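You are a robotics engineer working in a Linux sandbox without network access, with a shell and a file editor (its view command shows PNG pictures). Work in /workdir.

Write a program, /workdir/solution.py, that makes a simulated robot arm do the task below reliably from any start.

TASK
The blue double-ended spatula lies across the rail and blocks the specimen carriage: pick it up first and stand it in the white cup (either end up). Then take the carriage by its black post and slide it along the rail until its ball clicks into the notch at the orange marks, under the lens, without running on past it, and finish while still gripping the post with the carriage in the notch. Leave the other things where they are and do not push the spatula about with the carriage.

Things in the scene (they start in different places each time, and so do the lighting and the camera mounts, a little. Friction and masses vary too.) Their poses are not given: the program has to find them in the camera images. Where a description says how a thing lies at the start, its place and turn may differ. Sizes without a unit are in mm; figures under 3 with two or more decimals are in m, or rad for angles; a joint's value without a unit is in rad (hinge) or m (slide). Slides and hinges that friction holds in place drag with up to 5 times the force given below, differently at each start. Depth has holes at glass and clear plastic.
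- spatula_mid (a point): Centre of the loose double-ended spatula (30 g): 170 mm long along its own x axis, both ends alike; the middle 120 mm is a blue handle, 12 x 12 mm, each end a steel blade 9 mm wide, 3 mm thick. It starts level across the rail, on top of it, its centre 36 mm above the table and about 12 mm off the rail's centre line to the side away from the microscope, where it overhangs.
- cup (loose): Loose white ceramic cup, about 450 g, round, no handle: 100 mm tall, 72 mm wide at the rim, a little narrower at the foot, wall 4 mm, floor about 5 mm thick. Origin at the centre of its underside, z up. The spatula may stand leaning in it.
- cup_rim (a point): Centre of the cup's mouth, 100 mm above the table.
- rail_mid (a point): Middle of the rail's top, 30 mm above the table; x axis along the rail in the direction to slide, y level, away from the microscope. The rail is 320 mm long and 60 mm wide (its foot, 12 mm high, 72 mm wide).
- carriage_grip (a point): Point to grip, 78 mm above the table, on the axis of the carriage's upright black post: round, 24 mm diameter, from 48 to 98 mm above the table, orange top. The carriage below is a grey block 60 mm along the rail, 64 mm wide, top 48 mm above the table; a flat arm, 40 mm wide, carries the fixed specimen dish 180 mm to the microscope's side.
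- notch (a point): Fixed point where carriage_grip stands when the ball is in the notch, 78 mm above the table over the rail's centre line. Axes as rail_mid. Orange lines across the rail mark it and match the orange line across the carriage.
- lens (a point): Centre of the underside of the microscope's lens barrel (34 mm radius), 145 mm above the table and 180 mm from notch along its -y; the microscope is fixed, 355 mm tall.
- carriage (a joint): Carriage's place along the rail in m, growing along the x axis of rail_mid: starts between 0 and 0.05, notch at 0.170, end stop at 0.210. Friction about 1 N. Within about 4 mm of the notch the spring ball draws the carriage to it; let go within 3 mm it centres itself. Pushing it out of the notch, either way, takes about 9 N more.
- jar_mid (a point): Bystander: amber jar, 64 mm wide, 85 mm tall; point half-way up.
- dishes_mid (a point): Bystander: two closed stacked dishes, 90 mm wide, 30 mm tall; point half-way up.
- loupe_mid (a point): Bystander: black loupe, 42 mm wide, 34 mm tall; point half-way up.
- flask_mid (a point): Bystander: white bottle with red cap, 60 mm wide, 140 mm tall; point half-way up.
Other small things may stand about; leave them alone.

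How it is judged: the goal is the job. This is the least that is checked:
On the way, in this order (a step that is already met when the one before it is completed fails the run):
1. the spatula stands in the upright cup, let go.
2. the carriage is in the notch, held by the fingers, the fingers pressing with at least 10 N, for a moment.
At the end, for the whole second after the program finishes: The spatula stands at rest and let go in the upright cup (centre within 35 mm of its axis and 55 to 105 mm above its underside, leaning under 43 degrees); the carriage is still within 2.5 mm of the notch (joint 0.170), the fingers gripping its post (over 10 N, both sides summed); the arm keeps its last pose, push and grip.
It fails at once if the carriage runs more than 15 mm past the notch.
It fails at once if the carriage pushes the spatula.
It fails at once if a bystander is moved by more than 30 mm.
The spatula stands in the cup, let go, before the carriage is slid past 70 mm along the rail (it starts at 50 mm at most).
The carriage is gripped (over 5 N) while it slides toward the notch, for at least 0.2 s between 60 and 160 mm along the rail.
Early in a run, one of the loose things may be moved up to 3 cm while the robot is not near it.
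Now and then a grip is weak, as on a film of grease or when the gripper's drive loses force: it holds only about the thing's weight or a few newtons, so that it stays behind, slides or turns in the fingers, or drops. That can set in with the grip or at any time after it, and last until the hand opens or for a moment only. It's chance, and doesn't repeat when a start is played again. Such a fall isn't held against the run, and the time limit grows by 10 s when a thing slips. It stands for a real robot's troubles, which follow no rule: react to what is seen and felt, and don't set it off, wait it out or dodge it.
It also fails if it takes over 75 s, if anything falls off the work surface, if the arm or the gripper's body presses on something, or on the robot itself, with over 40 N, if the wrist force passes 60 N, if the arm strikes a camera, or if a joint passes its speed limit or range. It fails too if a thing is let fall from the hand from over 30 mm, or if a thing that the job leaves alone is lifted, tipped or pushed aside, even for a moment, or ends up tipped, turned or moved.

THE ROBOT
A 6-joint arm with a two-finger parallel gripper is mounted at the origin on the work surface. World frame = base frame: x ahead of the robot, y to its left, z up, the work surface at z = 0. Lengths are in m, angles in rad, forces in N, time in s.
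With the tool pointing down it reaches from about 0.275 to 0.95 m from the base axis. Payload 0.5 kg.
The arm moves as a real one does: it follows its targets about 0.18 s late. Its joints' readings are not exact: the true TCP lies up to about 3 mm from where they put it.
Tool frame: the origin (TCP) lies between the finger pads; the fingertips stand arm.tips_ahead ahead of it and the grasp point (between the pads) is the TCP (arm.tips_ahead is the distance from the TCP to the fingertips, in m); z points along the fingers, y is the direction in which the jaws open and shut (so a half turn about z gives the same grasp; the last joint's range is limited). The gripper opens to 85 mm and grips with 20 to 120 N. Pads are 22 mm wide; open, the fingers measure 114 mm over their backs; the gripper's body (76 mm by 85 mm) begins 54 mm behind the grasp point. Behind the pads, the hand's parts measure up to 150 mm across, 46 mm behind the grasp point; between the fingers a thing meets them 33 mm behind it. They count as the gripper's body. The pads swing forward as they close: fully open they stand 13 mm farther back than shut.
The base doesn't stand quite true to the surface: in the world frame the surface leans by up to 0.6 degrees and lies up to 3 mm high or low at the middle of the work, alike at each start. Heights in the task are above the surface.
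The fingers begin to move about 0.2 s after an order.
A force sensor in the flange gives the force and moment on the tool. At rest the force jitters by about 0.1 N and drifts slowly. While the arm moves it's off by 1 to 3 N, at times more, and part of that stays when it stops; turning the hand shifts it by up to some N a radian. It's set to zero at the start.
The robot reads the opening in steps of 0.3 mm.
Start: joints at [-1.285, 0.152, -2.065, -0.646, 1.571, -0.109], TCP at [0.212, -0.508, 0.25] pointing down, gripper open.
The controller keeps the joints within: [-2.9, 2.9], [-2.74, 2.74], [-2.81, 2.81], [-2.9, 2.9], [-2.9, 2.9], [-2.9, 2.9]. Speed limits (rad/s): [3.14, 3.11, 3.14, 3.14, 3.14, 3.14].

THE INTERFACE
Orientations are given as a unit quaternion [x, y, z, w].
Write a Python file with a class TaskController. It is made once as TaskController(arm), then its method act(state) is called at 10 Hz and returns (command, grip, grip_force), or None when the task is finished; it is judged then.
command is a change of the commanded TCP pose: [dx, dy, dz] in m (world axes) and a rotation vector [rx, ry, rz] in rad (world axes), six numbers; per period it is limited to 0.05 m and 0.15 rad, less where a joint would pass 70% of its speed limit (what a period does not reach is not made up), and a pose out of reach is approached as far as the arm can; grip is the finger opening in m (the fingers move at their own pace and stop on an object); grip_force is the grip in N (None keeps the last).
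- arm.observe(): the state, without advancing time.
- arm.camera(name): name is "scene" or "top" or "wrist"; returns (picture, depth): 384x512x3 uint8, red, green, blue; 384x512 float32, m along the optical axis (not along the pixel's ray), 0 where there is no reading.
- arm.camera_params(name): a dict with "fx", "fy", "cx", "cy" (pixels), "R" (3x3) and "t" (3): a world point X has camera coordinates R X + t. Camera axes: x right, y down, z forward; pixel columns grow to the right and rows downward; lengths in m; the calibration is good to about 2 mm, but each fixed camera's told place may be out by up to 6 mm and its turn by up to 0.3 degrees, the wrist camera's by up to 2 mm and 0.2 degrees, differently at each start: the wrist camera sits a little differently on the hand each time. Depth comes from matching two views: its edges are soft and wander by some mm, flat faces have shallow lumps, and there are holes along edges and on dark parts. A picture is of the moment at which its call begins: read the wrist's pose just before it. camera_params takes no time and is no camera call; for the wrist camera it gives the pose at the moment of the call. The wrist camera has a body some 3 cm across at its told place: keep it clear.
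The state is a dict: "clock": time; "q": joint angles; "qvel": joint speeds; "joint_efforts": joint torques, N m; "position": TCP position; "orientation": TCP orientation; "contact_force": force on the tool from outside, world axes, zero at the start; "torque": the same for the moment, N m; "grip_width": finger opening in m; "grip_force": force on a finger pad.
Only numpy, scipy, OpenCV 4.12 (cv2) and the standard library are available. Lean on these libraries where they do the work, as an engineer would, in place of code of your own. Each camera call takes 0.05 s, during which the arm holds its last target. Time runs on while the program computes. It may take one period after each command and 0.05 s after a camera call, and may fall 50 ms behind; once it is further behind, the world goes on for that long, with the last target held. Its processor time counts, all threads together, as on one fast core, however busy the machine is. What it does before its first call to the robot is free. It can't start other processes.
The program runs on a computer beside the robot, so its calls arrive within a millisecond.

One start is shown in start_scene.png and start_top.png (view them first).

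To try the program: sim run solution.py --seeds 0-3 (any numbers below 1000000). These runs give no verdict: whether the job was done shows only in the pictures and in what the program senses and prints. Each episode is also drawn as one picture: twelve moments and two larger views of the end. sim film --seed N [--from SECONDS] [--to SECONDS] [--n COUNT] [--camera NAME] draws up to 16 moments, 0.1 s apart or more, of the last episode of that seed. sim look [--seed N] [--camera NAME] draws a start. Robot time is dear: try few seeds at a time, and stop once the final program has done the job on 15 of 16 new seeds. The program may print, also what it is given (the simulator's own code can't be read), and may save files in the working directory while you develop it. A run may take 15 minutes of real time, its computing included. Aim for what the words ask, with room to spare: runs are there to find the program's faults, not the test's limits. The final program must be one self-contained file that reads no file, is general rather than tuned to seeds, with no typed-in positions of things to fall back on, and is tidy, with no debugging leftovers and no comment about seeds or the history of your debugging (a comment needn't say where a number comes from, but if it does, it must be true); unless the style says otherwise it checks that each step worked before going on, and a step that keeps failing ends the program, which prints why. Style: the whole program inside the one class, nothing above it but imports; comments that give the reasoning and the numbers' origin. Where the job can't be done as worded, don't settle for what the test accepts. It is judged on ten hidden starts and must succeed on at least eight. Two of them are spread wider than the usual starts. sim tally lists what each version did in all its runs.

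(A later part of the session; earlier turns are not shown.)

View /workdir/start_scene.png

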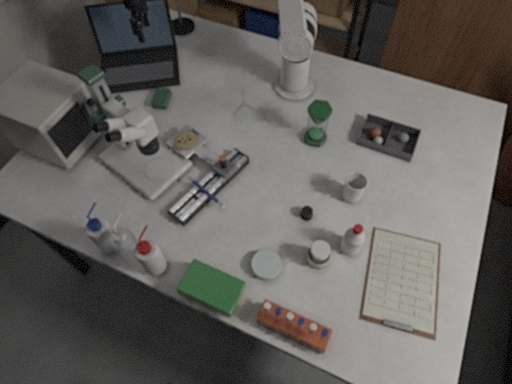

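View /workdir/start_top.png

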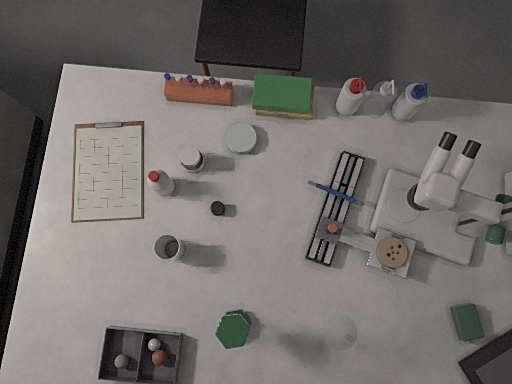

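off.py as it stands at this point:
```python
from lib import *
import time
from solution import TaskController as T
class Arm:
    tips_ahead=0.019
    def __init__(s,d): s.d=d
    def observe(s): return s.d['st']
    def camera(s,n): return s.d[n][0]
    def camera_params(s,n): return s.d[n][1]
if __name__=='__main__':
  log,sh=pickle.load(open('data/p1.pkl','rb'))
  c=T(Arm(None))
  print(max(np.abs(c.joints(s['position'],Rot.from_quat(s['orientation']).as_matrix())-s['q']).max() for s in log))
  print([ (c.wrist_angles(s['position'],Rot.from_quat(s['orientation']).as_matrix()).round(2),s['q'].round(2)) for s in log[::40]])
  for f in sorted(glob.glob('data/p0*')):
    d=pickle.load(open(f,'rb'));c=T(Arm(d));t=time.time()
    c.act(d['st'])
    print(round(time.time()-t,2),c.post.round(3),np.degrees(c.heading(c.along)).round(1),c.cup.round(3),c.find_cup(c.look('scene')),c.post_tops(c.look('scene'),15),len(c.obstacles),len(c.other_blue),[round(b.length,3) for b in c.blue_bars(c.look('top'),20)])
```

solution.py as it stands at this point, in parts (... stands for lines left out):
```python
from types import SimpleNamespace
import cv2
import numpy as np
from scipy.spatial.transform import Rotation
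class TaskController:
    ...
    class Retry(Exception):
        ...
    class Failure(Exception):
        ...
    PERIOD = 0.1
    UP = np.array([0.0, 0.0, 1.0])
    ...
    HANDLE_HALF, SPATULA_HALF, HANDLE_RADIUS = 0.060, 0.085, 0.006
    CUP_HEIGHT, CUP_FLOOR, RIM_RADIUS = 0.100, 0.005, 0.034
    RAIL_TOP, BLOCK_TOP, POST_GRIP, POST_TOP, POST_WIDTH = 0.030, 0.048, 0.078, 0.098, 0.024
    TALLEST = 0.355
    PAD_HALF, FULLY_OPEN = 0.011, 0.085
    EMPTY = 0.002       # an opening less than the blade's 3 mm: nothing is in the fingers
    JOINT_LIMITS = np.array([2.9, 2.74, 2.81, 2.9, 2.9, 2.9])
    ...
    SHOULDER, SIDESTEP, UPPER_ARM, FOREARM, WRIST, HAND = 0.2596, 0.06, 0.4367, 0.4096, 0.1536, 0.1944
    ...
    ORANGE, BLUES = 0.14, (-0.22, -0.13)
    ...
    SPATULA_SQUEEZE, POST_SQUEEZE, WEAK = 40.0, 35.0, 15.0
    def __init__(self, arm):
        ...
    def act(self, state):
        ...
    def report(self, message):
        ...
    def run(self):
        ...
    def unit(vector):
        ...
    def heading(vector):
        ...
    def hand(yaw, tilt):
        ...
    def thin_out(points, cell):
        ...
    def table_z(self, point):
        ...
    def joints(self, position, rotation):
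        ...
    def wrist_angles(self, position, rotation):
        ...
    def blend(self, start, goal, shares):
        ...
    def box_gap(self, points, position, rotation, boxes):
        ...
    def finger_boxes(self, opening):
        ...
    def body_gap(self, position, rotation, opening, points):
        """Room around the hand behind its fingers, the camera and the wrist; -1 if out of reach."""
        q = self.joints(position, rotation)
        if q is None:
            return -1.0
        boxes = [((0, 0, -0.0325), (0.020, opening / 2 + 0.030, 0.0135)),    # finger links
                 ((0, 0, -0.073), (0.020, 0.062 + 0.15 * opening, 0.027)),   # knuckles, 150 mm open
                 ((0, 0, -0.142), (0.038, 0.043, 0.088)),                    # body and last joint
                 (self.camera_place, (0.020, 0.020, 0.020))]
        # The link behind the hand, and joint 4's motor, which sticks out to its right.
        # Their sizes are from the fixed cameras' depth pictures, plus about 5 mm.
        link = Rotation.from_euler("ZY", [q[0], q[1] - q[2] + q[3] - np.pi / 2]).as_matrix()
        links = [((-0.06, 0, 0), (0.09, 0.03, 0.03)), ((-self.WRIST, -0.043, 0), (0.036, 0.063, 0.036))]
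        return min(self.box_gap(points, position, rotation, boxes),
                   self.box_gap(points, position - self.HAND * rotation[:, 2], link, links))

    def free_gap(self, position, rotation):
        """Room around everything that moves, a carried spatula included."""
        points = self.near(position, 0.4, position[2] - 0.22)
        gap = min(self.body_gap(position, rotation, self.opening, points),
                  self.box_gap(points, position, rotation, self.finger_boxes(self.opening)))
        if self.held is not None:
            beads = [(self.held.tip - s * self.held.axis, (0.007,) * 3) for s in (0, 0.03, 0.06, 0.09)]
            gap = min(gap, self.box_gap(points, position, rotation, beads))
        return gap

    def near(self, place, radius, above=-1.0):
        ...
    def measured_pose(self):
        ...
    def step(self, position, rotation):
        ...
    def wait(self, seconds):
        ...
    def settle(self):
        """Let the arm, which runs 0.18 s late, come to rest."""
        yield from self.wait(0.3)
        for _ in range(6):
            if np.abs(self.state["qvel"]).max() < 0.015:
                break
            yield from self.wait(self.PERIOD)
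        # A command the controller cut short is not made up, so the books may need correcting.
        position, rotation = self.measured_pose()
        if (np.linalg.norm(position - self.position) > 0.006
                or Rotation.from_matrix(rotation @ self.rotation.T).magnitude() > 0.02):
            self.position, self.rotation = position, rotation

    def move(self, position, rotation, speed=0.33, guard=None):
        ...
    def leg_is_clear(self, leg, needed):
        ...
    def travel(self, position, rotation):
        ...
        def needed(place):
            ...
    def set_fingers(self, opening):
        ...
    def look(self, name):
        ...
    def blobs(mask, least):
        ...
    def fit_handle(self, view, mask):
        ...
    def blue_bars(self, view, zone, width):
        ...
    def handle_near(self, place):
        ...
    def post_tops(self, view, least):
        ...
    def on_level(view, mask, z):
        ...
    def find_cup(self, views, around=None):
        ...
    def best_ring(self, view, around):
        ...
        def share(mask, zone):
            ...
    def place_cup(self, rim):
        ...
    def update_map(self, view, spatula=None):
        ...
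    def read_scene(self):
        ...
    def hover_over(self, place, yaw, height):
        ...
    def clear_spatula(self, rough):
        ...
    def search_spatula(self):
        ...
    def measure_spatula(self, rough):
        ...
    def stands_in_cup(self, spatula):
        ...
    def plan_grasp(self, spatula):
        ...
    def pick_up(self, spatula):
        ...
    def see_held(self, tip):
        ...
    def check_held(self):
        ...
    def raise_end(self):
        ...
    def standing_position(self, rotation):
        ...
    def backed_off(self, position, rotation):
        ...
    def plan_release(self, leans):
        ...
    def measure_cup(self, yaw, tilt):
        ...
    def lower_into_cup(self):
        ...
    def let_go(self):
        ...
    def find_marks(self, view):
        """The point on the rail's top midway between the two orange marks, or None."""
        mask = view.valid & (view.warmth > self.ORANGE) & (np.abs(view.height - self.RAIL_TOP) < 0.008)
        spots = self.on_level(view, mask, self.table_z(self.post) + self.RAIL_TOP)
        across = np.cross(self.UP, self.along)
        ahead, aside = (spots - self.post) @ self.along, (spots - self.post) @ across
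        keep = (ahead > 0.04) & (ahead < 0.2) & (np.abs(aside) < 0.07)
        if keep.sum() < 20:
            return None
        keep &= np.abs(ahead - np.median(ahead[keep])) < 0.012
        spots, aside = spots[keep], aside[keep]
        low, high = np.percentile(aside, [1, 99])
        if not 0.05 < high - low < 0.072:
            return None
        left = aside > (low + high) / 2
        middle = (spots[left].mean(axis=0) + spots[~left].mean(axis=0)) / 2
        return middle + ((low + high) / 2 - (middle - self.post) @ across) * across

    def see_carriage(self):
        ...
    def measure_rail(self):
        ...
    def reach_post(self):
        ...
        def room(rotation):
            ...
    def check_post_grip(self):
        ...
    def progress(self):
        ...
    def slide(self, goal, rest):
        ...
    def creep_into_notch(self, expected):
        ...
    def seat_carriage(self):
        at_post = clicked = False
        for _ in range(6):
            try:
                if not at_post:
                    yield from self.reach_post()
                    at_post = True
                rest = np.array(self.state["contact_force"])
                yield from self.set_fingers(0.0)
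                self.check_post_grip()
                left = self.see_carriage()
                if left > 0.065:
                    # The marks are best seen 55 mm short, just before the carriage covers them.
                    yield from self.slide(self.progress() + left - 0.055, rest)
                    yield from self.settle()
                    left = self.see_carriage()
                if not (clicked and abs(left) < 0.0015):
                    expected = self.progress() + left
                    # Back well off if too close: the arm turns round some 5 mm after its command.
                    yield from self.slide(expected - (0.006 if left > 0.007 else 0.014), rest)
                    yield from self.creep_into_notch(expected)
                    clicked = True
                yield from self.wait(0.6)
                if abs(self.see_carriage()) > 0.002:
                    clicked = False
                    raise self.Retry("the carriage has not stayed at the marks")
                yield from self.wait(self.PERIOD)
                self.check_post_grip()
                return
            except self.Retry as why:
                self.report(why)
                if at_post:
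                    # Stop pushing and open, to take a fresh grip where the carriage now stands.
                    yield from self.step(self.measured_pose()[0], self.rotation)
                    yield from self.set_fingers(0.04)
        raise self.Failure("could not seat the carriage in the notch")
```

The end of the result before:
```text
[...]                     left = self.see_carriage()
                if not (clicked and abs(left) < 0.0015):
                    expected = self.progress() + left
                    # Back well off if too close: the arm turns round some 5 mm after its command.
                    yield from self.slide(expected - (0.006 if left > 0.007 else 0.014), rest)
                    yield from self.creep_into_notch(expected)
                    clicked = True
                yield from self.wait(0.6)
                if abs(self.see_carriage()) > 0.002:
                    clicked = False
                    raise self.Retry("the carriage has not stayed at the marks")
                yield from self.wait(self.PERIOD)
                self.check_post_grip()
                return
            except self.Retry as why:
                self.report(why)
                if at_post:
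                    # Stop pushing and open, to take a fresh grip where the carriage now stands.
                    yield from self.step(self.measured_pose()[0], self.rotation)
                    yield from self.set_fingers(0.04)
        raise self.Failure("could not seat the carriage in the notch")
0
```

```bash
cd /workdir; sim film --seed 26 --from 12.5 --to 16.2 --n 12 --camera wrist
```

View /workdir/pics/film_36_26.png

```bash
cd /workdir; sed -n 292,715p solution.py
```

```text
picture: /workdir/pics/part_1_26.png
```

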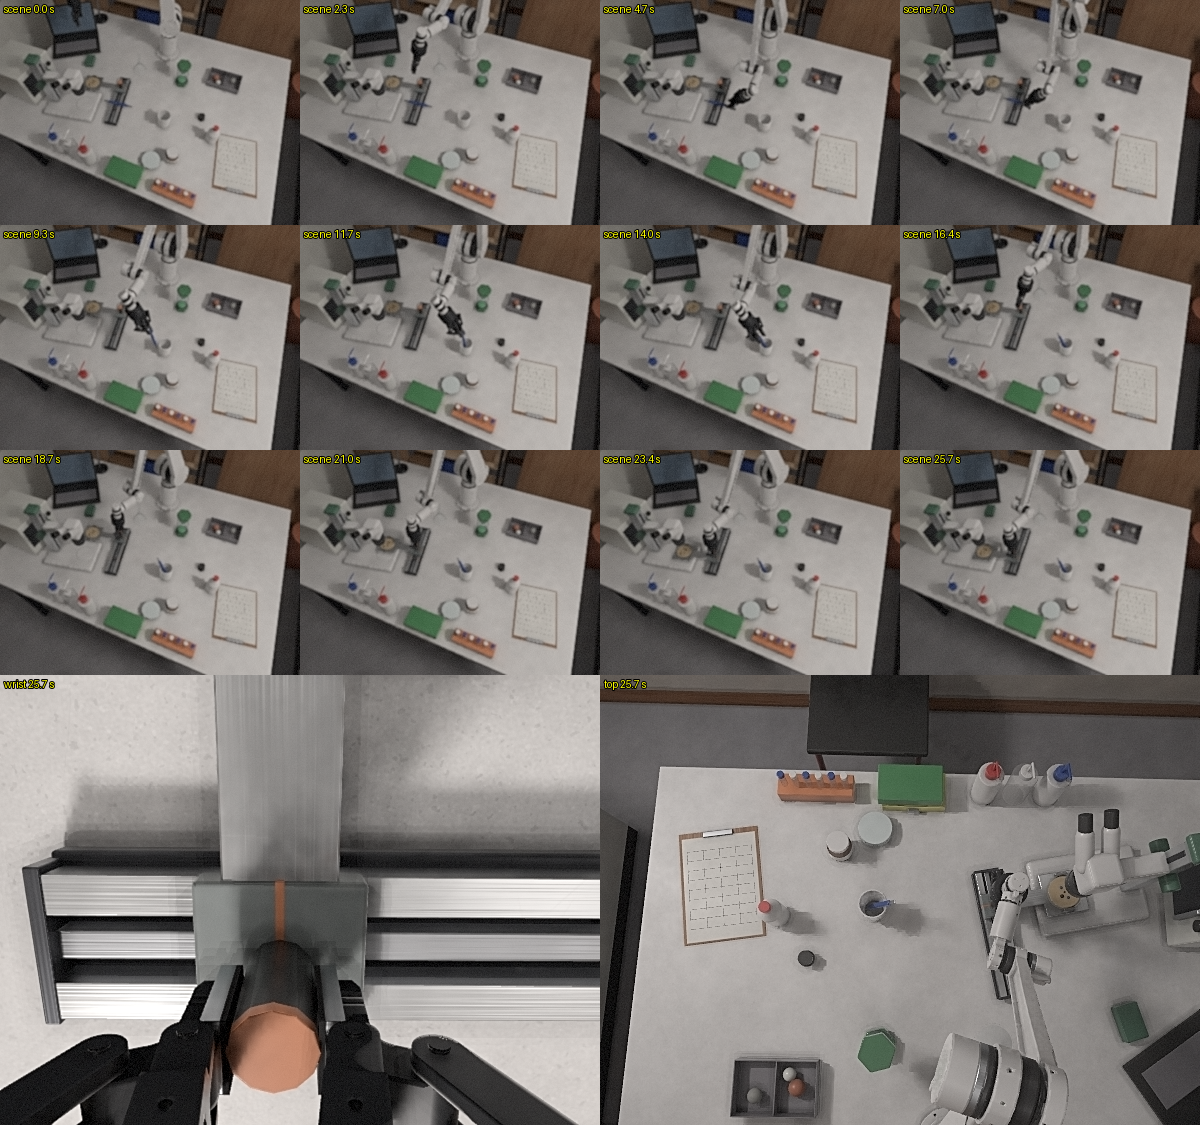

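```text
        yield from self.settle()

    def set_fingers(self, opening):
        """Order an opening and wait until the fingers, which start 0.2 s late, have stopped."""
        self.opening = opening
        yield from self.wait(0.4)
        for _ in range(15):
            before = self.state["grip_width"]
            yield from self.wait(self.PERIOD)
            if abs(self.state["grip_width"] - before) < 0.0005:
                break

    # ------------------------------------------------------------------ seeing

    def look(self, name):
        """A picture with a world point and a height above the table for every pixel."""
        pose = self.measured_pose()
        camera = self.arm.camera_params(name)
        picture, depth = self.arm.camera(name)
        rows, columns = np.indices(depth.shape, dtype=np.float32)
        rays = np.dstack([(columns - camera["cx"]) / camera["fx"], (rows - camera["cy"]) / camera["fy"],
                          np.ones_like(rows)]) @ camera["R"]
        eye = -camera["R"].T @ camera["t"]
        points = eye + rays * depth[..., None]
        # Fitting the table in each picture takes out its lean and most of the camera's error.
        sample = points[::6, ::6][(depth[::6, ::6] > 0) & (depth[::6, ::6] < (0.55 if name == "wrist" else 2))]
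        design = np.c_[sample[:, :2], np.ones(len(sample))]
        plane = np.zeros(3)
        for band in (0.012, 0.006, 0.003) if name == "wrist" else (0.02, 0.01, 0.006, 0.004):
            flat = np.abs(sample[:, 2] - design @ plane) < band
            plane = np.linalg.lstsq(design[flat], sample[flat, 2], rcond=None)[0]
        # It leans 0.01 at most; a steeper fit, or a scant one, was not made on the table.
        if flat.sum() < 300 or np.abs(plane[:2]).max() > 0.025:
            plane = self.table
        height = points[..., 2] - points[..., :2] @ plane[:2] - plane[2]
        if name == "wrist":
            self.table = plane
        else:
            points[..., 2] = height
        red, _, blue = cv2.split(cv2.GaussianBlur(picture, (3, 3), 0).astype(np.float32))
        bare = ((depth > 0) & (np.abs(height) < 0.005))[::4, ::4]
        if bare.sum() > 300:
            blue *= np.median(red[::4, ::4][bare] / (blue[::4, ::4][bare] + 1e-3))
        # Leave out the floor, and the walls, which may be blue.
        valid = (depth > 0) & (height > -0.02) & (np.hypot(points[..., 0], points[..., 1]) < 1.1)
        return SimpleNamespace(warmth=(red - blue) / (np.maximum(red, blue) + 15), valid=valid, depth=depth,
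                               rays=rays, eye=eye, points=points, height=height, camera=camera, pose=pose)

    @staticmethod
    def blobs(mask, least):
        """Masks of the connected patches with at least so many pixels."""
        mask = mask.astype(np.uint8)
        joined = cv2.morphologyEx(mask, cv2.MORPH_CLOSE, np.ones((3, 3), np.uint8))
        count, labels, stats, _ = cv2.connectedComponentsWithStats(joined)
        return [(labels == i) & (mask > 0) for i in range(1, count) if stats[i, cv2.CC_STAT_AREA] >= least]

    def fit_handle(self, view, mask):
        """The axis of a blue bar: centre, direction, the ends seen and whether each is a true end."""
        points = view.points[mask]
        keep = np.linalg.norm(points - np.median(points, axis=0), axis=1) < 0.13
        for band in (0.02, 0.012, 0.009):
            if keep.sum() < 12:
                return None
            centre = points[keep].mean(axis=0)
            axis = np.linalg.eigh(np.cov(points[keep].T))[1][:, 2]
            keep = np.linalg.norm(np.cross(points - centre, axis), axis=1) < band
        if keep.sum() < max(12, 0.6 * len(points)):
            return None
        run = (points[keep] - centre) @ axis
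        limits = np.percentile(run, [0.3, 99.7])
        pixels = np.argwhere(mask)[keep]
        at_border = np.minimum(pixels, np.array(mask.shape) - 1 - pixels).min(axis=1) < 5
        whole = [not at_border[np.abs(run - limit) < 0.008].any() for limit in limits]
        # What is seen is the near face, half a thickness in front of the axis.
        sight = centre - view.eye
        centre = centre + self.HANDLE_RADIUS * self.unit(sight - (sight @ axis) * axis)
        ends = centre + np.outer(limits, axis)
        return SimpleNamespace(centre=ends.mean(axis=0), axis=axis, ends=ends, whole=whole,
                               length=limits[1] - limits[0])

    def blue_bars(self, view, zone, width):
        """The blue bars in a zone of the picture that are at least `width` pixels wide, longest first."""
        bars = []
        for level in self.BLUES:
            mask = (view.valid & zone & (view.warmth < level)).astype(np.uint8)
            broad = cv2.morphologyEx(cv2.morphologyEx(mask, cv2.MORPH_CLOSE, np.ones((3, 3))),
                                     cv2.MORPH_OPEN, np.ones((width, width)))
            bars += [self.fit_handle(view, blob) for blob in self.blobs(mask & broad, 8 * width ** 2 + 12)]
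        return sorted((bar for bar in bars if bar is not None and 0.025 < bar.length < 0.135),
                      key=lambda bar: -bar.length)

    def handle_near(self, place):
        """A wrist picture, and the longest blue bar in it near a place (None if there is none)."""
        view = self.look("wrist")
        zone = (np.linalg.norm(view.points[..., :2] - place[:2], axis=2) < 0.15) & (view.height < 0.2)
        return view, next(iter(self.blue_bars(view, zone, 5)), None)

    def post_tops(self, view, least):
        """Centres of the orange patches that have the post's width and height."""
        tops = []
        mask = view.valid & (view.warmth > 1.5 * self.ORANGE) & (np.abs(view.height - self.POST_TOP) < 0.03)
        for blob in self.blobs(mask, least):
            level = self.POST_TOP + np.median((view.points[..., 2] - view.height)[blob])
            spots = self.on_level(view, blob, level)
            if np.all(np.abs(np.ptp(spots[:, :2], axis=0) - self.POST_WIDTH) < 0.011):
                tops.append(spots.mean(axis=0))
        return tops

    @staticmethod
    def on_level(view, mask, z):
        """Where the pixels' rays meet a known height: sharper than depth, whose edges wander."""
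        rays = view.rays[mask]
        return view.eye + rays * ((z - view.eye[2]) / rays[:, 2:])

    def find_cup(self, views, around=None):
        """Centre of the cup's rim from the picture that shows it best, or None."""
        rings = [self.best_ring(view, around) for view in views]
        return max(rings, key=lambda ring: ring[0])[1]

    def best_ring(self, view, around):
        """Score and centre of the best pale, hollow ring 100 mm up; the centre is None if poor.

        The jar's lid and the bottles' necks fill their rings. In the fixed cameras the cup
        scored 0.31 to 0.60 and other things up to 0.26.
        """
        tall = view.valid & (view.height > self.CUP_HEIGHT - 0.025) & (view.height < 0.18)
        if around is not None:
            # A close look: the rim is pixels wide, so the smeared depth at edges can be left out.
            tall &= np.linalg.norm(view.points[..., :2] - around[:2], axis=2) < 0.1
            tall &= cv2.morphologyEx(view.depth, cv2.MORPH_GRADIENT, np.ones((3, 3))) < 0.012
        band = tall & (view.height < self.CUP_HEIGHT + 0.01) & (np.abs(view.warmth) < 0.2)
        if band.sum() < 30:
            return 0.0, None
        cell, reach = 0.004, 14
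        corner = view.points[tall][:, :2].min(axis=0) - reach * cell
        shape = np.round((view.points[tall][:, :2].max(axis=0) - corner) / cell).astype(int) + reach + 1
        radii = np.hypot(*np.mgrid[-reach:reach + 1, -reach:reach + 1]) * cell

        def share(mask, zone):
            grid = np.zeros(shape, np.float32)
            grid[tuple(np.round((view.points[mask][:, :2] - corner) / cell).astype(int).T)] = 1
            return cv2.filter2D(grid, -1, zone / zone.sum(), borderType=cv2.BORDER_CONSTANT)

        score = (share(band, np.abs(radii - self.RIM_RADIUS) < 0.005) - 2 * share(tall, radii < 0.022)
                 - share(tall, np.abs(radii - 0.049) < 0.004))
        if score.max() < 0.27:
            return 0.0, None
        centre = corner + cell * np.array(np.unravel_index(score.argmax(), score.shape))
        spots = self.thin_out(view.points[band & (view.height > self.CUP_HEIGHT - 0.018)], 0.002)[:, :2]
        for _ in range(6):
            offsets = spots - centre
            radii = np.linalg.norm(offsets, axis=1)
            rim = np.abs(radii - self.RIM_RADIUS) < 0.007
            centre = centre + np.linalg.lstsq(offsets[rim] / radii[rim, None],
                                              radii[rim] - self.RIM_RADIUS, rcond=None)[0]
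        return score.max(), np.r_[centre, self.table_z(centre) + self.CUP_HEIGHT]

    def place_cup(self, rim):
        """Note where the cup is, and put its known shape in the map in place of noisy points."""
        for centre in (self.cup, rim):
            if centre is not None:
                apart = np.linalg.norm(self.obstacles[:, :2] - centre[:2], axis=1)
                self.obstacles = self.obstacles[apart > 0.05]
        self.cup = rim
        angle, drop = (grid.ravel() for grid in np.mgrid[0:2 * np.pi:40j, 0:0.09:10j])
        self.obstacles = np.r_[self.obstacles, rim + np.c_[0.036 * np.cos(angle), 0.036 * np.sin(angle), -drop]]

    def update_map(self, view, spatula=None):
        """Replace the obstacles that a wrist picture can see by what it shows, less the spatula."""
        # The open fingers are the only things within 0.14 m of the camera.
        fingers = cv2.dilate(((view.depth > 0) & (view.depth < 0.14)).astype(np.uint8), np.ones((15, 15)))
        usable = view.valid & (fingers == 0)
        camera = view.camera
        local = self.obstacles @ camera["R"].T + camera["t"]
        ahead = np.maximum(local[:, 2], 0.01)
        row = np.round(local[:, 1] / ahead * camera["fy"] + camera["cy"]).astype(int)
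        column = np.round(local[:, 0] / ahead * camera["fx"] + camera["cx"]).astype(int)
        seen = (row >= 0) & (row < usable.shape[0]) & (column >= 0) & (column < usable.shape[1])
        pixel = row[seen], column[seen]
        seen[seen] = usable[pixel] & (ahead[seen] < view.depth[pixel] + 0.025)
        fresh = view.points[::2, ::2][(usable & (view.height > 0.007))[::2, ::2]]
        points = np.r_[self.obstacles[~seen], self.thin_out(fresh, 0.004)]
        if spatula is not None:
            # Its soft depth edges trail down to the table, so drop all that its outline covers.
            across = self.unit(np.cross(spatula.axis, spatula.centre - view.eye))
            offsets = points - spatula.centre
            points = points[(np.abs(offsets @ across) > 0.012) | (np.abs(offsets @ spatula.axis) > 0.1)
                            | (offsets @ np.cross(spatula.axis, across) < -0.015)]
        self.obstacles = points

    def read_scene(self):
        """Find the spatula, the post and the cup with the fixed cameras, and map the obstacles."""
        for _ in range(3):
            views = [self.look("top"), self.look("scene")]
            bars = [self.blue_bars(view, view.height < 0.2, 1) for view in views]
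            # The spatula is the long blue bar at the rail's height that lies near the post.
            pairs = [(bar, top) for view, seen in zip(views, bars) for top in self.post_tops(view, 15)
                     for bar in seen if bar.length > 0.07 and bar.centre[2] < 0.06
                     and np.linalg.norm(bar.centre - top) < 0.2]
            cup = self.find_cup(views)
            if pairs and cup is not None:
                break
            yield from self.wait(0.2)
        else:
            raise self.Failure("cannot see the " + ("cup" if pairs else "spatula and the carriage's post"))
        spatula, self.post = pairs[0]
        self.along = self.unit((spatula.centre - self.post) * [1, 1, 0])
        self.along = self.unit((spatula.centre - 0.012 * np.cross(self.UP, self.along) - self.post) * [1, 1, 0])
        for name, view in zip(("top", "scene"), views):
            others = (view.warmth < self.BLUES[1]) & (np.linalg.norm(view.points - spatula.centre, axis=2) > 0.2)
            self.not_spatula[name] = cv2.dilate(others.astype(np.uint8), np.ones((3, 3))) > 0

        top = views[0]
        solid = top.points[top.valid & (top.height > 0.012) & (top.height < self.TALLEST + 0.015)]
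        # Glassware leaves wide holes in the depth; count it as 150 mm tall.
        glass = cv2.morphologyEx((top.depth == 0).astype(np.uint8), cv2.MORPH_OPEN, np.ones((9, 9))) > 0
        # The camera sees tops only; things lower than the microscope's head reach down to the table.
        sides = [solid[(solid[:, 2] > drop + 0.03) & (solid[:, 2] < 0.22)] - drop * self.UP
                 for drop in (0.04, 0.08, 0.12)]
        points = np.concatenate([solid] + sides + [self.on_level(top, glass, z) for z in (0.05, 0.1, 0.15)])
        self.obstacles = self.thin_out(points[np.hypot(points[:, 0], points[:, 1]) > 0.15], 0.008)
        self.place_cup(cup)
        return spatula

    def hover_over(self, place, yaw, height):
        """Bring the wrist camera straight over a place, at the given height if there is room."""
        tilt = -np.arctan2(self.camera_axes[2, 0], self.camera_axes[2, 2])
        for rise in (0.0, 0.06, 0.12, 0.2):
            for turn in (0.0, np.pi / 2, -np.pi / 2, np.pi):
                rotation = self.hand(yaw + turn, tilt)
                position = np.r_[place[:2], height + rise] - rotation @ self.camera_place
                if self.free_gap(position, rotation) > 0.03:
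                    yield from self.travel(position, rotation)
                    if self.opening < self.FULLY_OPEN:
                        yield from self.set_fingers(self.FULLY_OPEN)
                    return
        raise self.Retry("there is no room for a close look")

    # ------------------------------------------------------------------ the spatula

    def clear_spatula(self, rough):
        """Get the spatula into the cup, and return it as seen there.

        `rough` is where it lies; it is None while that is unknown, as after a drop.
        """
        for _ in range(6):
            try:
                place, rough = rough or (yield from self.search_spatula()), None
                rough = yield from self.measure_spatula(place)
                if self.stands_in_cup(rough):
                    return rough
                yield from self.pick_up(rough)
                rough = None
                yield from self.raise_end()
                yield from self.lower_into_cup()
                return (yield from self.let_go())
            except self.Retry as why:
                self.report(why)
                if self.held is not None:
                    raise self.Failure(f"{why}, and the spatula cannot be put down")
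        raise self.Failure("could not stand the spatula in the cup")

    def search_spatula(self):
        """Find a lost spatula: the blue thing that lies where there was none at the start."""
        lost_at = self.position
        yield from self.move(self.position + 0.06 * self.UP, self.rotation)
        for turn in (0.0, 0.45, -0.45):
            if turn:
                # The arm may be hiding it: draw back, and to one side.
                side = self.heading(self.cup) + turn
                aside = np.array([0.35 * np.cos(side), 0.35 * np.sin(side), self.TALLEST])
                yield from self.travel(aside, self.hand(side - np.pi / 2, 0.0))
            yield from self.wait(0.5)
            bars = []
            for name, others in self.not_spatula.items():
                view = self.look(name)
                bars += [bar for bar in self.blue_bars(view, ~others & (view.height < 0.2), 1)
                         if all(np.linalg.norm(bar.centre - lead) > 0.02 for lead in self.false_leads)]
            if bars:
                # Prefer a long one, close to where the hand lost it.
                return max(bars, key=lambda bar: bar.length - 0.2 * np.linalg.norm(bar.centre - lost_at))
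        raise self.Failure("the spatula is nowhere to be seen")

    def measure_spatula(self, rough):
        """Look down on the spatula and on the ground that the hand will need beside it."""
        for _ in range(3):
            # Face the microscope's side, so that the hand leans away from it.
            axis = rough.axis * np.sign(rough.axis @ np.cross(self.along, self.UP))
            yield from self.hover_over(rough.centre - 0.035 * axis, self.heading(axis), 0.38)
            view, spatula = self.handle_near(rough.centre)
            if spatula is None:
                break
            cup = self.find_cup([view], self.cup)
            if cup is not None:
                self.place_cup(cup)
            self.update_map(view, spatula)
            if spatula.length > 0.108 or self.stands_in_cup(spatula):
                return spatula
            rough = spatula
        self.false_leads.append(rough.centre)
        raise self.Retry("the blue thing seen from afar is not the spatula")

    def stands_in_cup(self, spatula):
        """Steep, passing through the rim, and with its handle's top no higher than when it stands."""
        if spatula is None or abs(spatula.axis[2]) < np.cos(np.radians(42)):
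            return False
        crossing = spatula.centre + spatula.axis * (self.cup[2] - spatula.centre[2]) / spatula.axis[2]
        return (np.linalg.norm(crossing - self.cup) < self.RIM_RADIUS + 0.004
                and 0.0 < spatula.ends[:, 2].max() - self.cup[2] < 0.065)

    def plan_grasp(self, spatula):
        """The best way to take the handle near one end, with the camera facing the other end.

        Held 40 mm from its middle, it reaches the cup's floor with the fingers still above the
        rim. With the fingers slanted 50 degrees to it, the quarter turn that stands it up is
        shared evenly between the two sides of vertical, and the hand stays high at both. Squarer
        and shallower grips serve when the cup, the rail or the table is in the way.
        """
        points = self.near(spatula.centre, 0.35)
        close = self.near(spatula.centre, 0.11)
        best, best_score = None, -np.inf
        for axis in (spatula.axis, -spatula.axis):
            above = self.unit(self.UP - axis[2] * axis)
            for slant in np.radians([50, 58, 66, 74, 82, 90]):
                rotation = self.hand(self.heading(axis), np.arccos(-axis[2]) - slant)
                sine, cosine = np.sin(slant), np.cos(slant)
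                for bite, opening in ((0.015, 0.036), (0.004, 0.036), (0.004, 0.024)):
                    # The pad's lowest corner goes `bite` below the axis. `middle` is how far on
                    # from that corner the middle of the axis's path across the pad lies.
                    middle = (min((2 * self.PAD_HALF - bite * cosine) / sine, bite * np.tan(slant))
                              - bite * cosine / sine) / 2
                    corner = spatula.centre - (0.040 + middle) * axis - bite * above
                    position = corner - rotation @ [-self.PAD_HALF, 0.0, self.arm.tips_ahead]
                    # A shallow grip stops just short of whatever the handle lies on.
                    shallow = bite < self.HANDLE_RADIUS
                    lifted = position + 0.006 * shallow * above
                    if self.box_gap(close, lifted, rotation, self.finger_boxes(opening)) < 0.003:
                        continue
                    gap = min(self.body_gap(position + offset, rotation, opening, points)
                              for offset in (0.0, -0.06 * rotation[:, 2], 0.04 * self.UP))
                    if gap > 0.004:
                        spin = abs(self.joints(position, rotation)[5] - self.state["q"][5])
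                        score = min(gap, 0.02) - 0.012 * slant - 0.005 * shallow - 0.0007 * spin
                        if score > best_score:
                            best_score = score
                            best = SimpleNamespace(position=position, rotation=rotation, opening=opening,
                                                   axis=axis, shallow=shallow)
                    break
        if best is None:
            raise self.Retry("there is no room to grasp the spatula")
        return best

    def pick_up(self, spatula):
        grasp = self.plan_grasp(spatula)
        rotation, ahead = grasp.rotation, grasp.rotation[:, 2]
        self.opening, self.squeeze = grasp.opening, self.SPATULA_SQUEEZE
        yield from self.travel(grasp.position - 0.06 * ahead, rotation)
        _, again = self.handle_near(spatula.centre)
        if again is None or np.linalg.norm(np.cross(spatula.centre - again.centre, again.axis)) > 0.008:
            raise self.Retry("the spatula has moved")

        # The arm is stiff and late, so the stretch where the tips may touch down is taken slowly.
        reached = yield from self.move(grasp.position - 0.012 * ahead, rotation, 0.06, guard=8.0)
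        if reached:
            yield from self.wait(0.2)
            yield from self.move(grasp.position, rotation, 0.012 if grasp.shallow else 0.03, guard=4.0)
            yield from self.wait(0.1)
            yield from self.set_fingers(0.0)
        down = self.position
        trouble = "the fingers did not close on the handle"
        if reached and abs(self.state["grip_width"] - 2 * self.HANDLE_RADIUS) < 0.005:
            # Try the grip over a short lift, from which the spatula can still be laid back.
            # It counts as held from here, so that the hand stops at once if the fingers run shut.
            tip = (spatula.centre + self.SPATULA_HALF * grasp.axis - down) @ rotation
            self.held = SimpleNamespace(tip=tip, axis=grasp.axis @ rotation)
            if self.state["grip_force"] > self.WEAK:
                yield from self.move(down + 0.025 * self.UP, rotation, 0.08)
                yield from self.settle()
                seen = self.see_held(tip)
                if seen and np.linalg.norm(seen.tip - tip) < 0.015 and self.state["grip_force"] > self.WEAK:
                    self.held = seen
                    return
                yield from self.move(down + 0.006 * self.UP, rotation, 0.03, guard=5.0)
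                yield from self.wait(0.2)
            self.held = None
            trouble = "the grip on the spatula is weak"
        yield from self.set_fingers(grasp.opening)
        yield from self.move(self.position - 0.05 * ahead, rotation, 0.1)
        raise self.Retry(trouble)

    def see_held(self, tip):
        """The spatula's far tip and direction in the tool frame; None if it is not seen there.

        If neither end of the handle shows clearly, the tip is taken to be as far out as `tip`.
        """
        view = self.look("wrist")
        position, rotation = view.pose
        local = (view.points - position) @ rotation
        zone = (np.linalg.norm(local, axis=2) < 0.16) & (np.abs(local[..., 1]) < 0.02)
        bars = self.blue_bars(view, zone, 5)
        if not bars:
            return None
        bar = bars[0]
        ends = (bar.ends - position) @ rotation
        near, far = np.argsort(np.linalg.norm(ends, axis=1))
        axis = self.unit(ends[far] - ends[near])
        if bar.length > 0.108 and bar.whole[far]:
            tip = ends[far] + (self.SPATULA_HALF - self.HANDLE_HALF) * axis
        elif not bar.whole[far] and ends[near] @ axis < 0.025:
            tip = ends[near] + (self.SPATULA_HALF + self.HANDLE_HALF) * axis
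        else:
            tip = ends[near] + (np.linalg.norm(tip) - ends[near] @ axis) * axis
        return SimpleNamespace(tip=tip, axis=axis)

    def check_held(self):
        """Measure the spatula in the fingers afresh. True if it has slid or turned."""
        held = self.see_held(self.held.tip)
        if held is None:
            # Glare can hide its colour, so it counts as lost only if it is not felt either.
            if self.state["grip_force"] < self.WEAK or self.state["grip_width"] < self.EMPTY:
                self.held = None
                raise self.Retry("the spatula slipped out of the fingers")
            return False
        slipped = np.linalg.norm(held.tip - self.held.tip) > 0.012
```

```bash
cd /workdir; python3 - <<'E'
s=open('solution.py').read()
def rep(a,b,n=1):
    global s
    assert s.count(a)==1,(a,s.count(a))
    s=s.replace(a,b)
def between(a,b,new):
    global s
    i=s.index(a);j=s.index(b,i);s=s[:i]+new+s[j:]
rep('''- 0.055, rest)
                    yield from self.settle()
''','''- 0.055, rest)
                    yield from self.wait(0.3)
''')
rep('''        """Let the arm, which runs 0.18 s late, come to rest."""''','''        """Let the arm, which runs 0.18 s late, come to rest. Not for use while it is pushing."""''')
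between("        # The link behind the hand","    def free_gap",'''        # The link behind the hand, joint 4's motor, which sticks out to its right, and the forearm.
        # Their sizes are from the fixed cameras' depth pictures, plus about 5 mm.
        link, forearm = Rotation.from_euler(
            "ZY", [[q[0], q[1] - q[2] + q[3] - np.pi / 2], [q[0], q[1] - q[2]]]).as_matrix()
        links = [((-0.06, 0, 0), (0.09, 0.03, 0.03)), ((-self.WRIST, -0.043, 0), (0.036, 0.063, 0.036))]
        beam = [((0, -0.04, -self.FOREARM / 2), (0.035, 0.02, self.FOREARM / 2))]
        wrist = position - self.HAND * rotation[:, 2]
        return min(self.box_gap(points, position, rotation, boxes), self.box_gap(points, wrist, link, links),
                   self.box_gap(points, wrist - self.WRIST * link[:, 0], forearm, beam))

''')
rep("def update_map(self, view, spatula=None):","def update_map(self, view, spatula):")
between("        if spatula is not None:\n            # Its soft","    def read_scene",'''        # The spatula's soft depth edges trail down to the table, so drop all that its outline covers.
        across = self.unit(np.cross(spatula.axis, spatula.centre - view.eye))
        offsets = points - spatula.centre
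        beside = (np.abs(offsets @ across) > 0.012) | (np.abs(offsets @ spatula.axis) > 0.1)
        in_front = offsets @ np.cross(spatula.axis, across) > 0.015
        self.obstacles = points[beside | in_front]

''')
rep('''            if np.all(np.abs(np.ptp(spots[:, :2], axis=0) - self.POST_WIDTH) < 0.011):
''','''            # The bottle's red cap has much the same size and warmth, but is higher up.
            if (np.all(np.abs(np.ptp(spots[:, :2], axis=0) - self.POST_WIDTH) < 0.011)
                    and np.median(view.height[blob]) < self.POST_TOP + 0.01):
''')
rep('''        spatula, self.post = pairs[0]
''','''        # The rail runs from the post to a point 12 mm beside the spatula's centre.
        spatula, self.post = pairs[0]
''')
rep('''        if keep.sum() < 20:
            return None
        keep &= np.abs(ahead - np.median(ahead[keep])) < 0.012
''','''        if keep.any():
            keep &= np.abs(ahead - np.median(ahead[keep])) < 0.012
        if keep.sum() < 20:
            return None
''')
rep('''        if not 0.05 < high - low < 0.072:''','''        # Both are in view only if together they span the rail's 60 mm.
        if not 0.05 < high - low < 0.072:''')
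open('solution.py','w').write(s)
E
cat > off7.py <<'E'
from off import *
import solution,cv2
src=open('solution.py').read().replace("        if score.max() < 0.27:","        self.dbg=score\n        if score.max() < 0.27:");ns={};exec(src,ns);T=ns['TaskController']
seen=set()
for f in sorted(glob.glob('data/r_*')):
    log,sh,info=pickle.load(open(f,'rb'))
    k=tuple(sh[0][2]['t'].round(4))
    if k in seen: continue
    seen.add(k)
    d={'st':log[0][0],'top':sh[0][1:3],'scene':sh[1][1:3],'wrist':[s for s in sh if s[0]=='wrist'][0][1:3]}
    c=T(Arm(d));o=[]
    for n in ('top','scene'):
        v=c.look(n);c.best_ring(v,None);S=c.dbg.copy();i,j=np.unravel_index(S.argmax(),S.shape);m=S.max();S[max(i-12,0):i+12,max(j-12,0):j+12]=0
        o.append('%s %.2f/%.2f posts %d'%(n,m,S.max(),len(c.post_tops(v,15))))
    list(c.read_scene())
    print(o,'rail err %.1f'%np.degrees(c.heading(c.along)-c.heading(info['along'])),'rail %.0f'%np.degrees(c.heading(info['along'])))
E
python3 off7.py
```

```text
['top 0.44/0.19 posts 1', 'scene 0.61/0.25 posts 1'] rail err 0.1 rail 5
['top 0.39/0.18 posts 1', 'scene 0.56/0.23 posts 1'] rail err -2.7 rail 9
['top 0.31/0.19 posts 1', 'scene 0.40/0.24 posts 1'] rail err -0.1 rail -11
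['top 0.44/0.12 posts 1', 'scene 0.62/0.24 posts 1'] rail err 2.3 rail -34
['top 0.35/0.20 posts 1', 'scene 0.56/0.24 posts 1'] rail err -0.4 rail 3
['top 0.43/0.16 posts 1', 'scene 0.50/0.16 posts 1'] rail err 2.9 rail -28
['top 0.48/0.20 posts 1', 'scene 0.66/0.25 posts 1'] rail err 3.1 rail 11
['top 0.44/0.19 posts 1', 'scene 0.61/0.23 posts 1'] rail err -0.1 rail -3
['top 0.27/0.19 posts 1', 'scene 0.54/0.17 posts 1'] rail err -3.6 rail 4
['top 0.34/0.14 posts 1', 'scene 0.49/0.24 posts 1'] rail err -1.3 rail 1
['top 0.33/0.16 posts 1', 'scene 0.47/0.20 posts 1'] rail err 2.2 rail -19
['top 0.33/0.17 posts 1', 'scene 0.55/0.22 posts 1'] rail err -1.2 rail -18
['top 0.52/0.19 posts 1', 'scene 0.54/0.27 posts 1'] rail err -0.3 rail -21
['top 0.38/0.27 posts 1', 'scene 0.54/0.19 posts 1'] rail err -1.7 rail -7
['top 0.41/0.20 posts 1', 'scene 0.46/0.21 posts 1'] rail err 1.7 rail -15
['top 0.40/0.19 posts 1', 'scene 0.57/0.28 posts 1'] rail err 2.4 rail -32
['top 0.26/0.19 posts 1', 'scene 0.44/0.26 posts 1'] rail err 1.0 rail 5
['top 0.34/0.19 posts 1', 'scene 0.52/0.19 posts 1'] rail err 0.0 rail -13
['top 0.37/0.20 posts 1', 'scene 0.53/0.23 posts 1'] rail err 0.4 rail -0
['top 0.35/0.13 posts 1', 'scene 0.63/0.24 posts 1'] rail err -1.6 rail 12
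['top 0.44/0.18 posts 1', 'scene 0.57/0.25 posts 1'] rail err -0.9 rail 4
['top 0.27/0.21 posts 1', 'scene 0.55/0.24 posts 1'] rail err -3.7 rail 11
['top 0.41/0.16 posts 1', 'scene 0.50/0.24 posts 1'] rail err 1.3 rail -27
```

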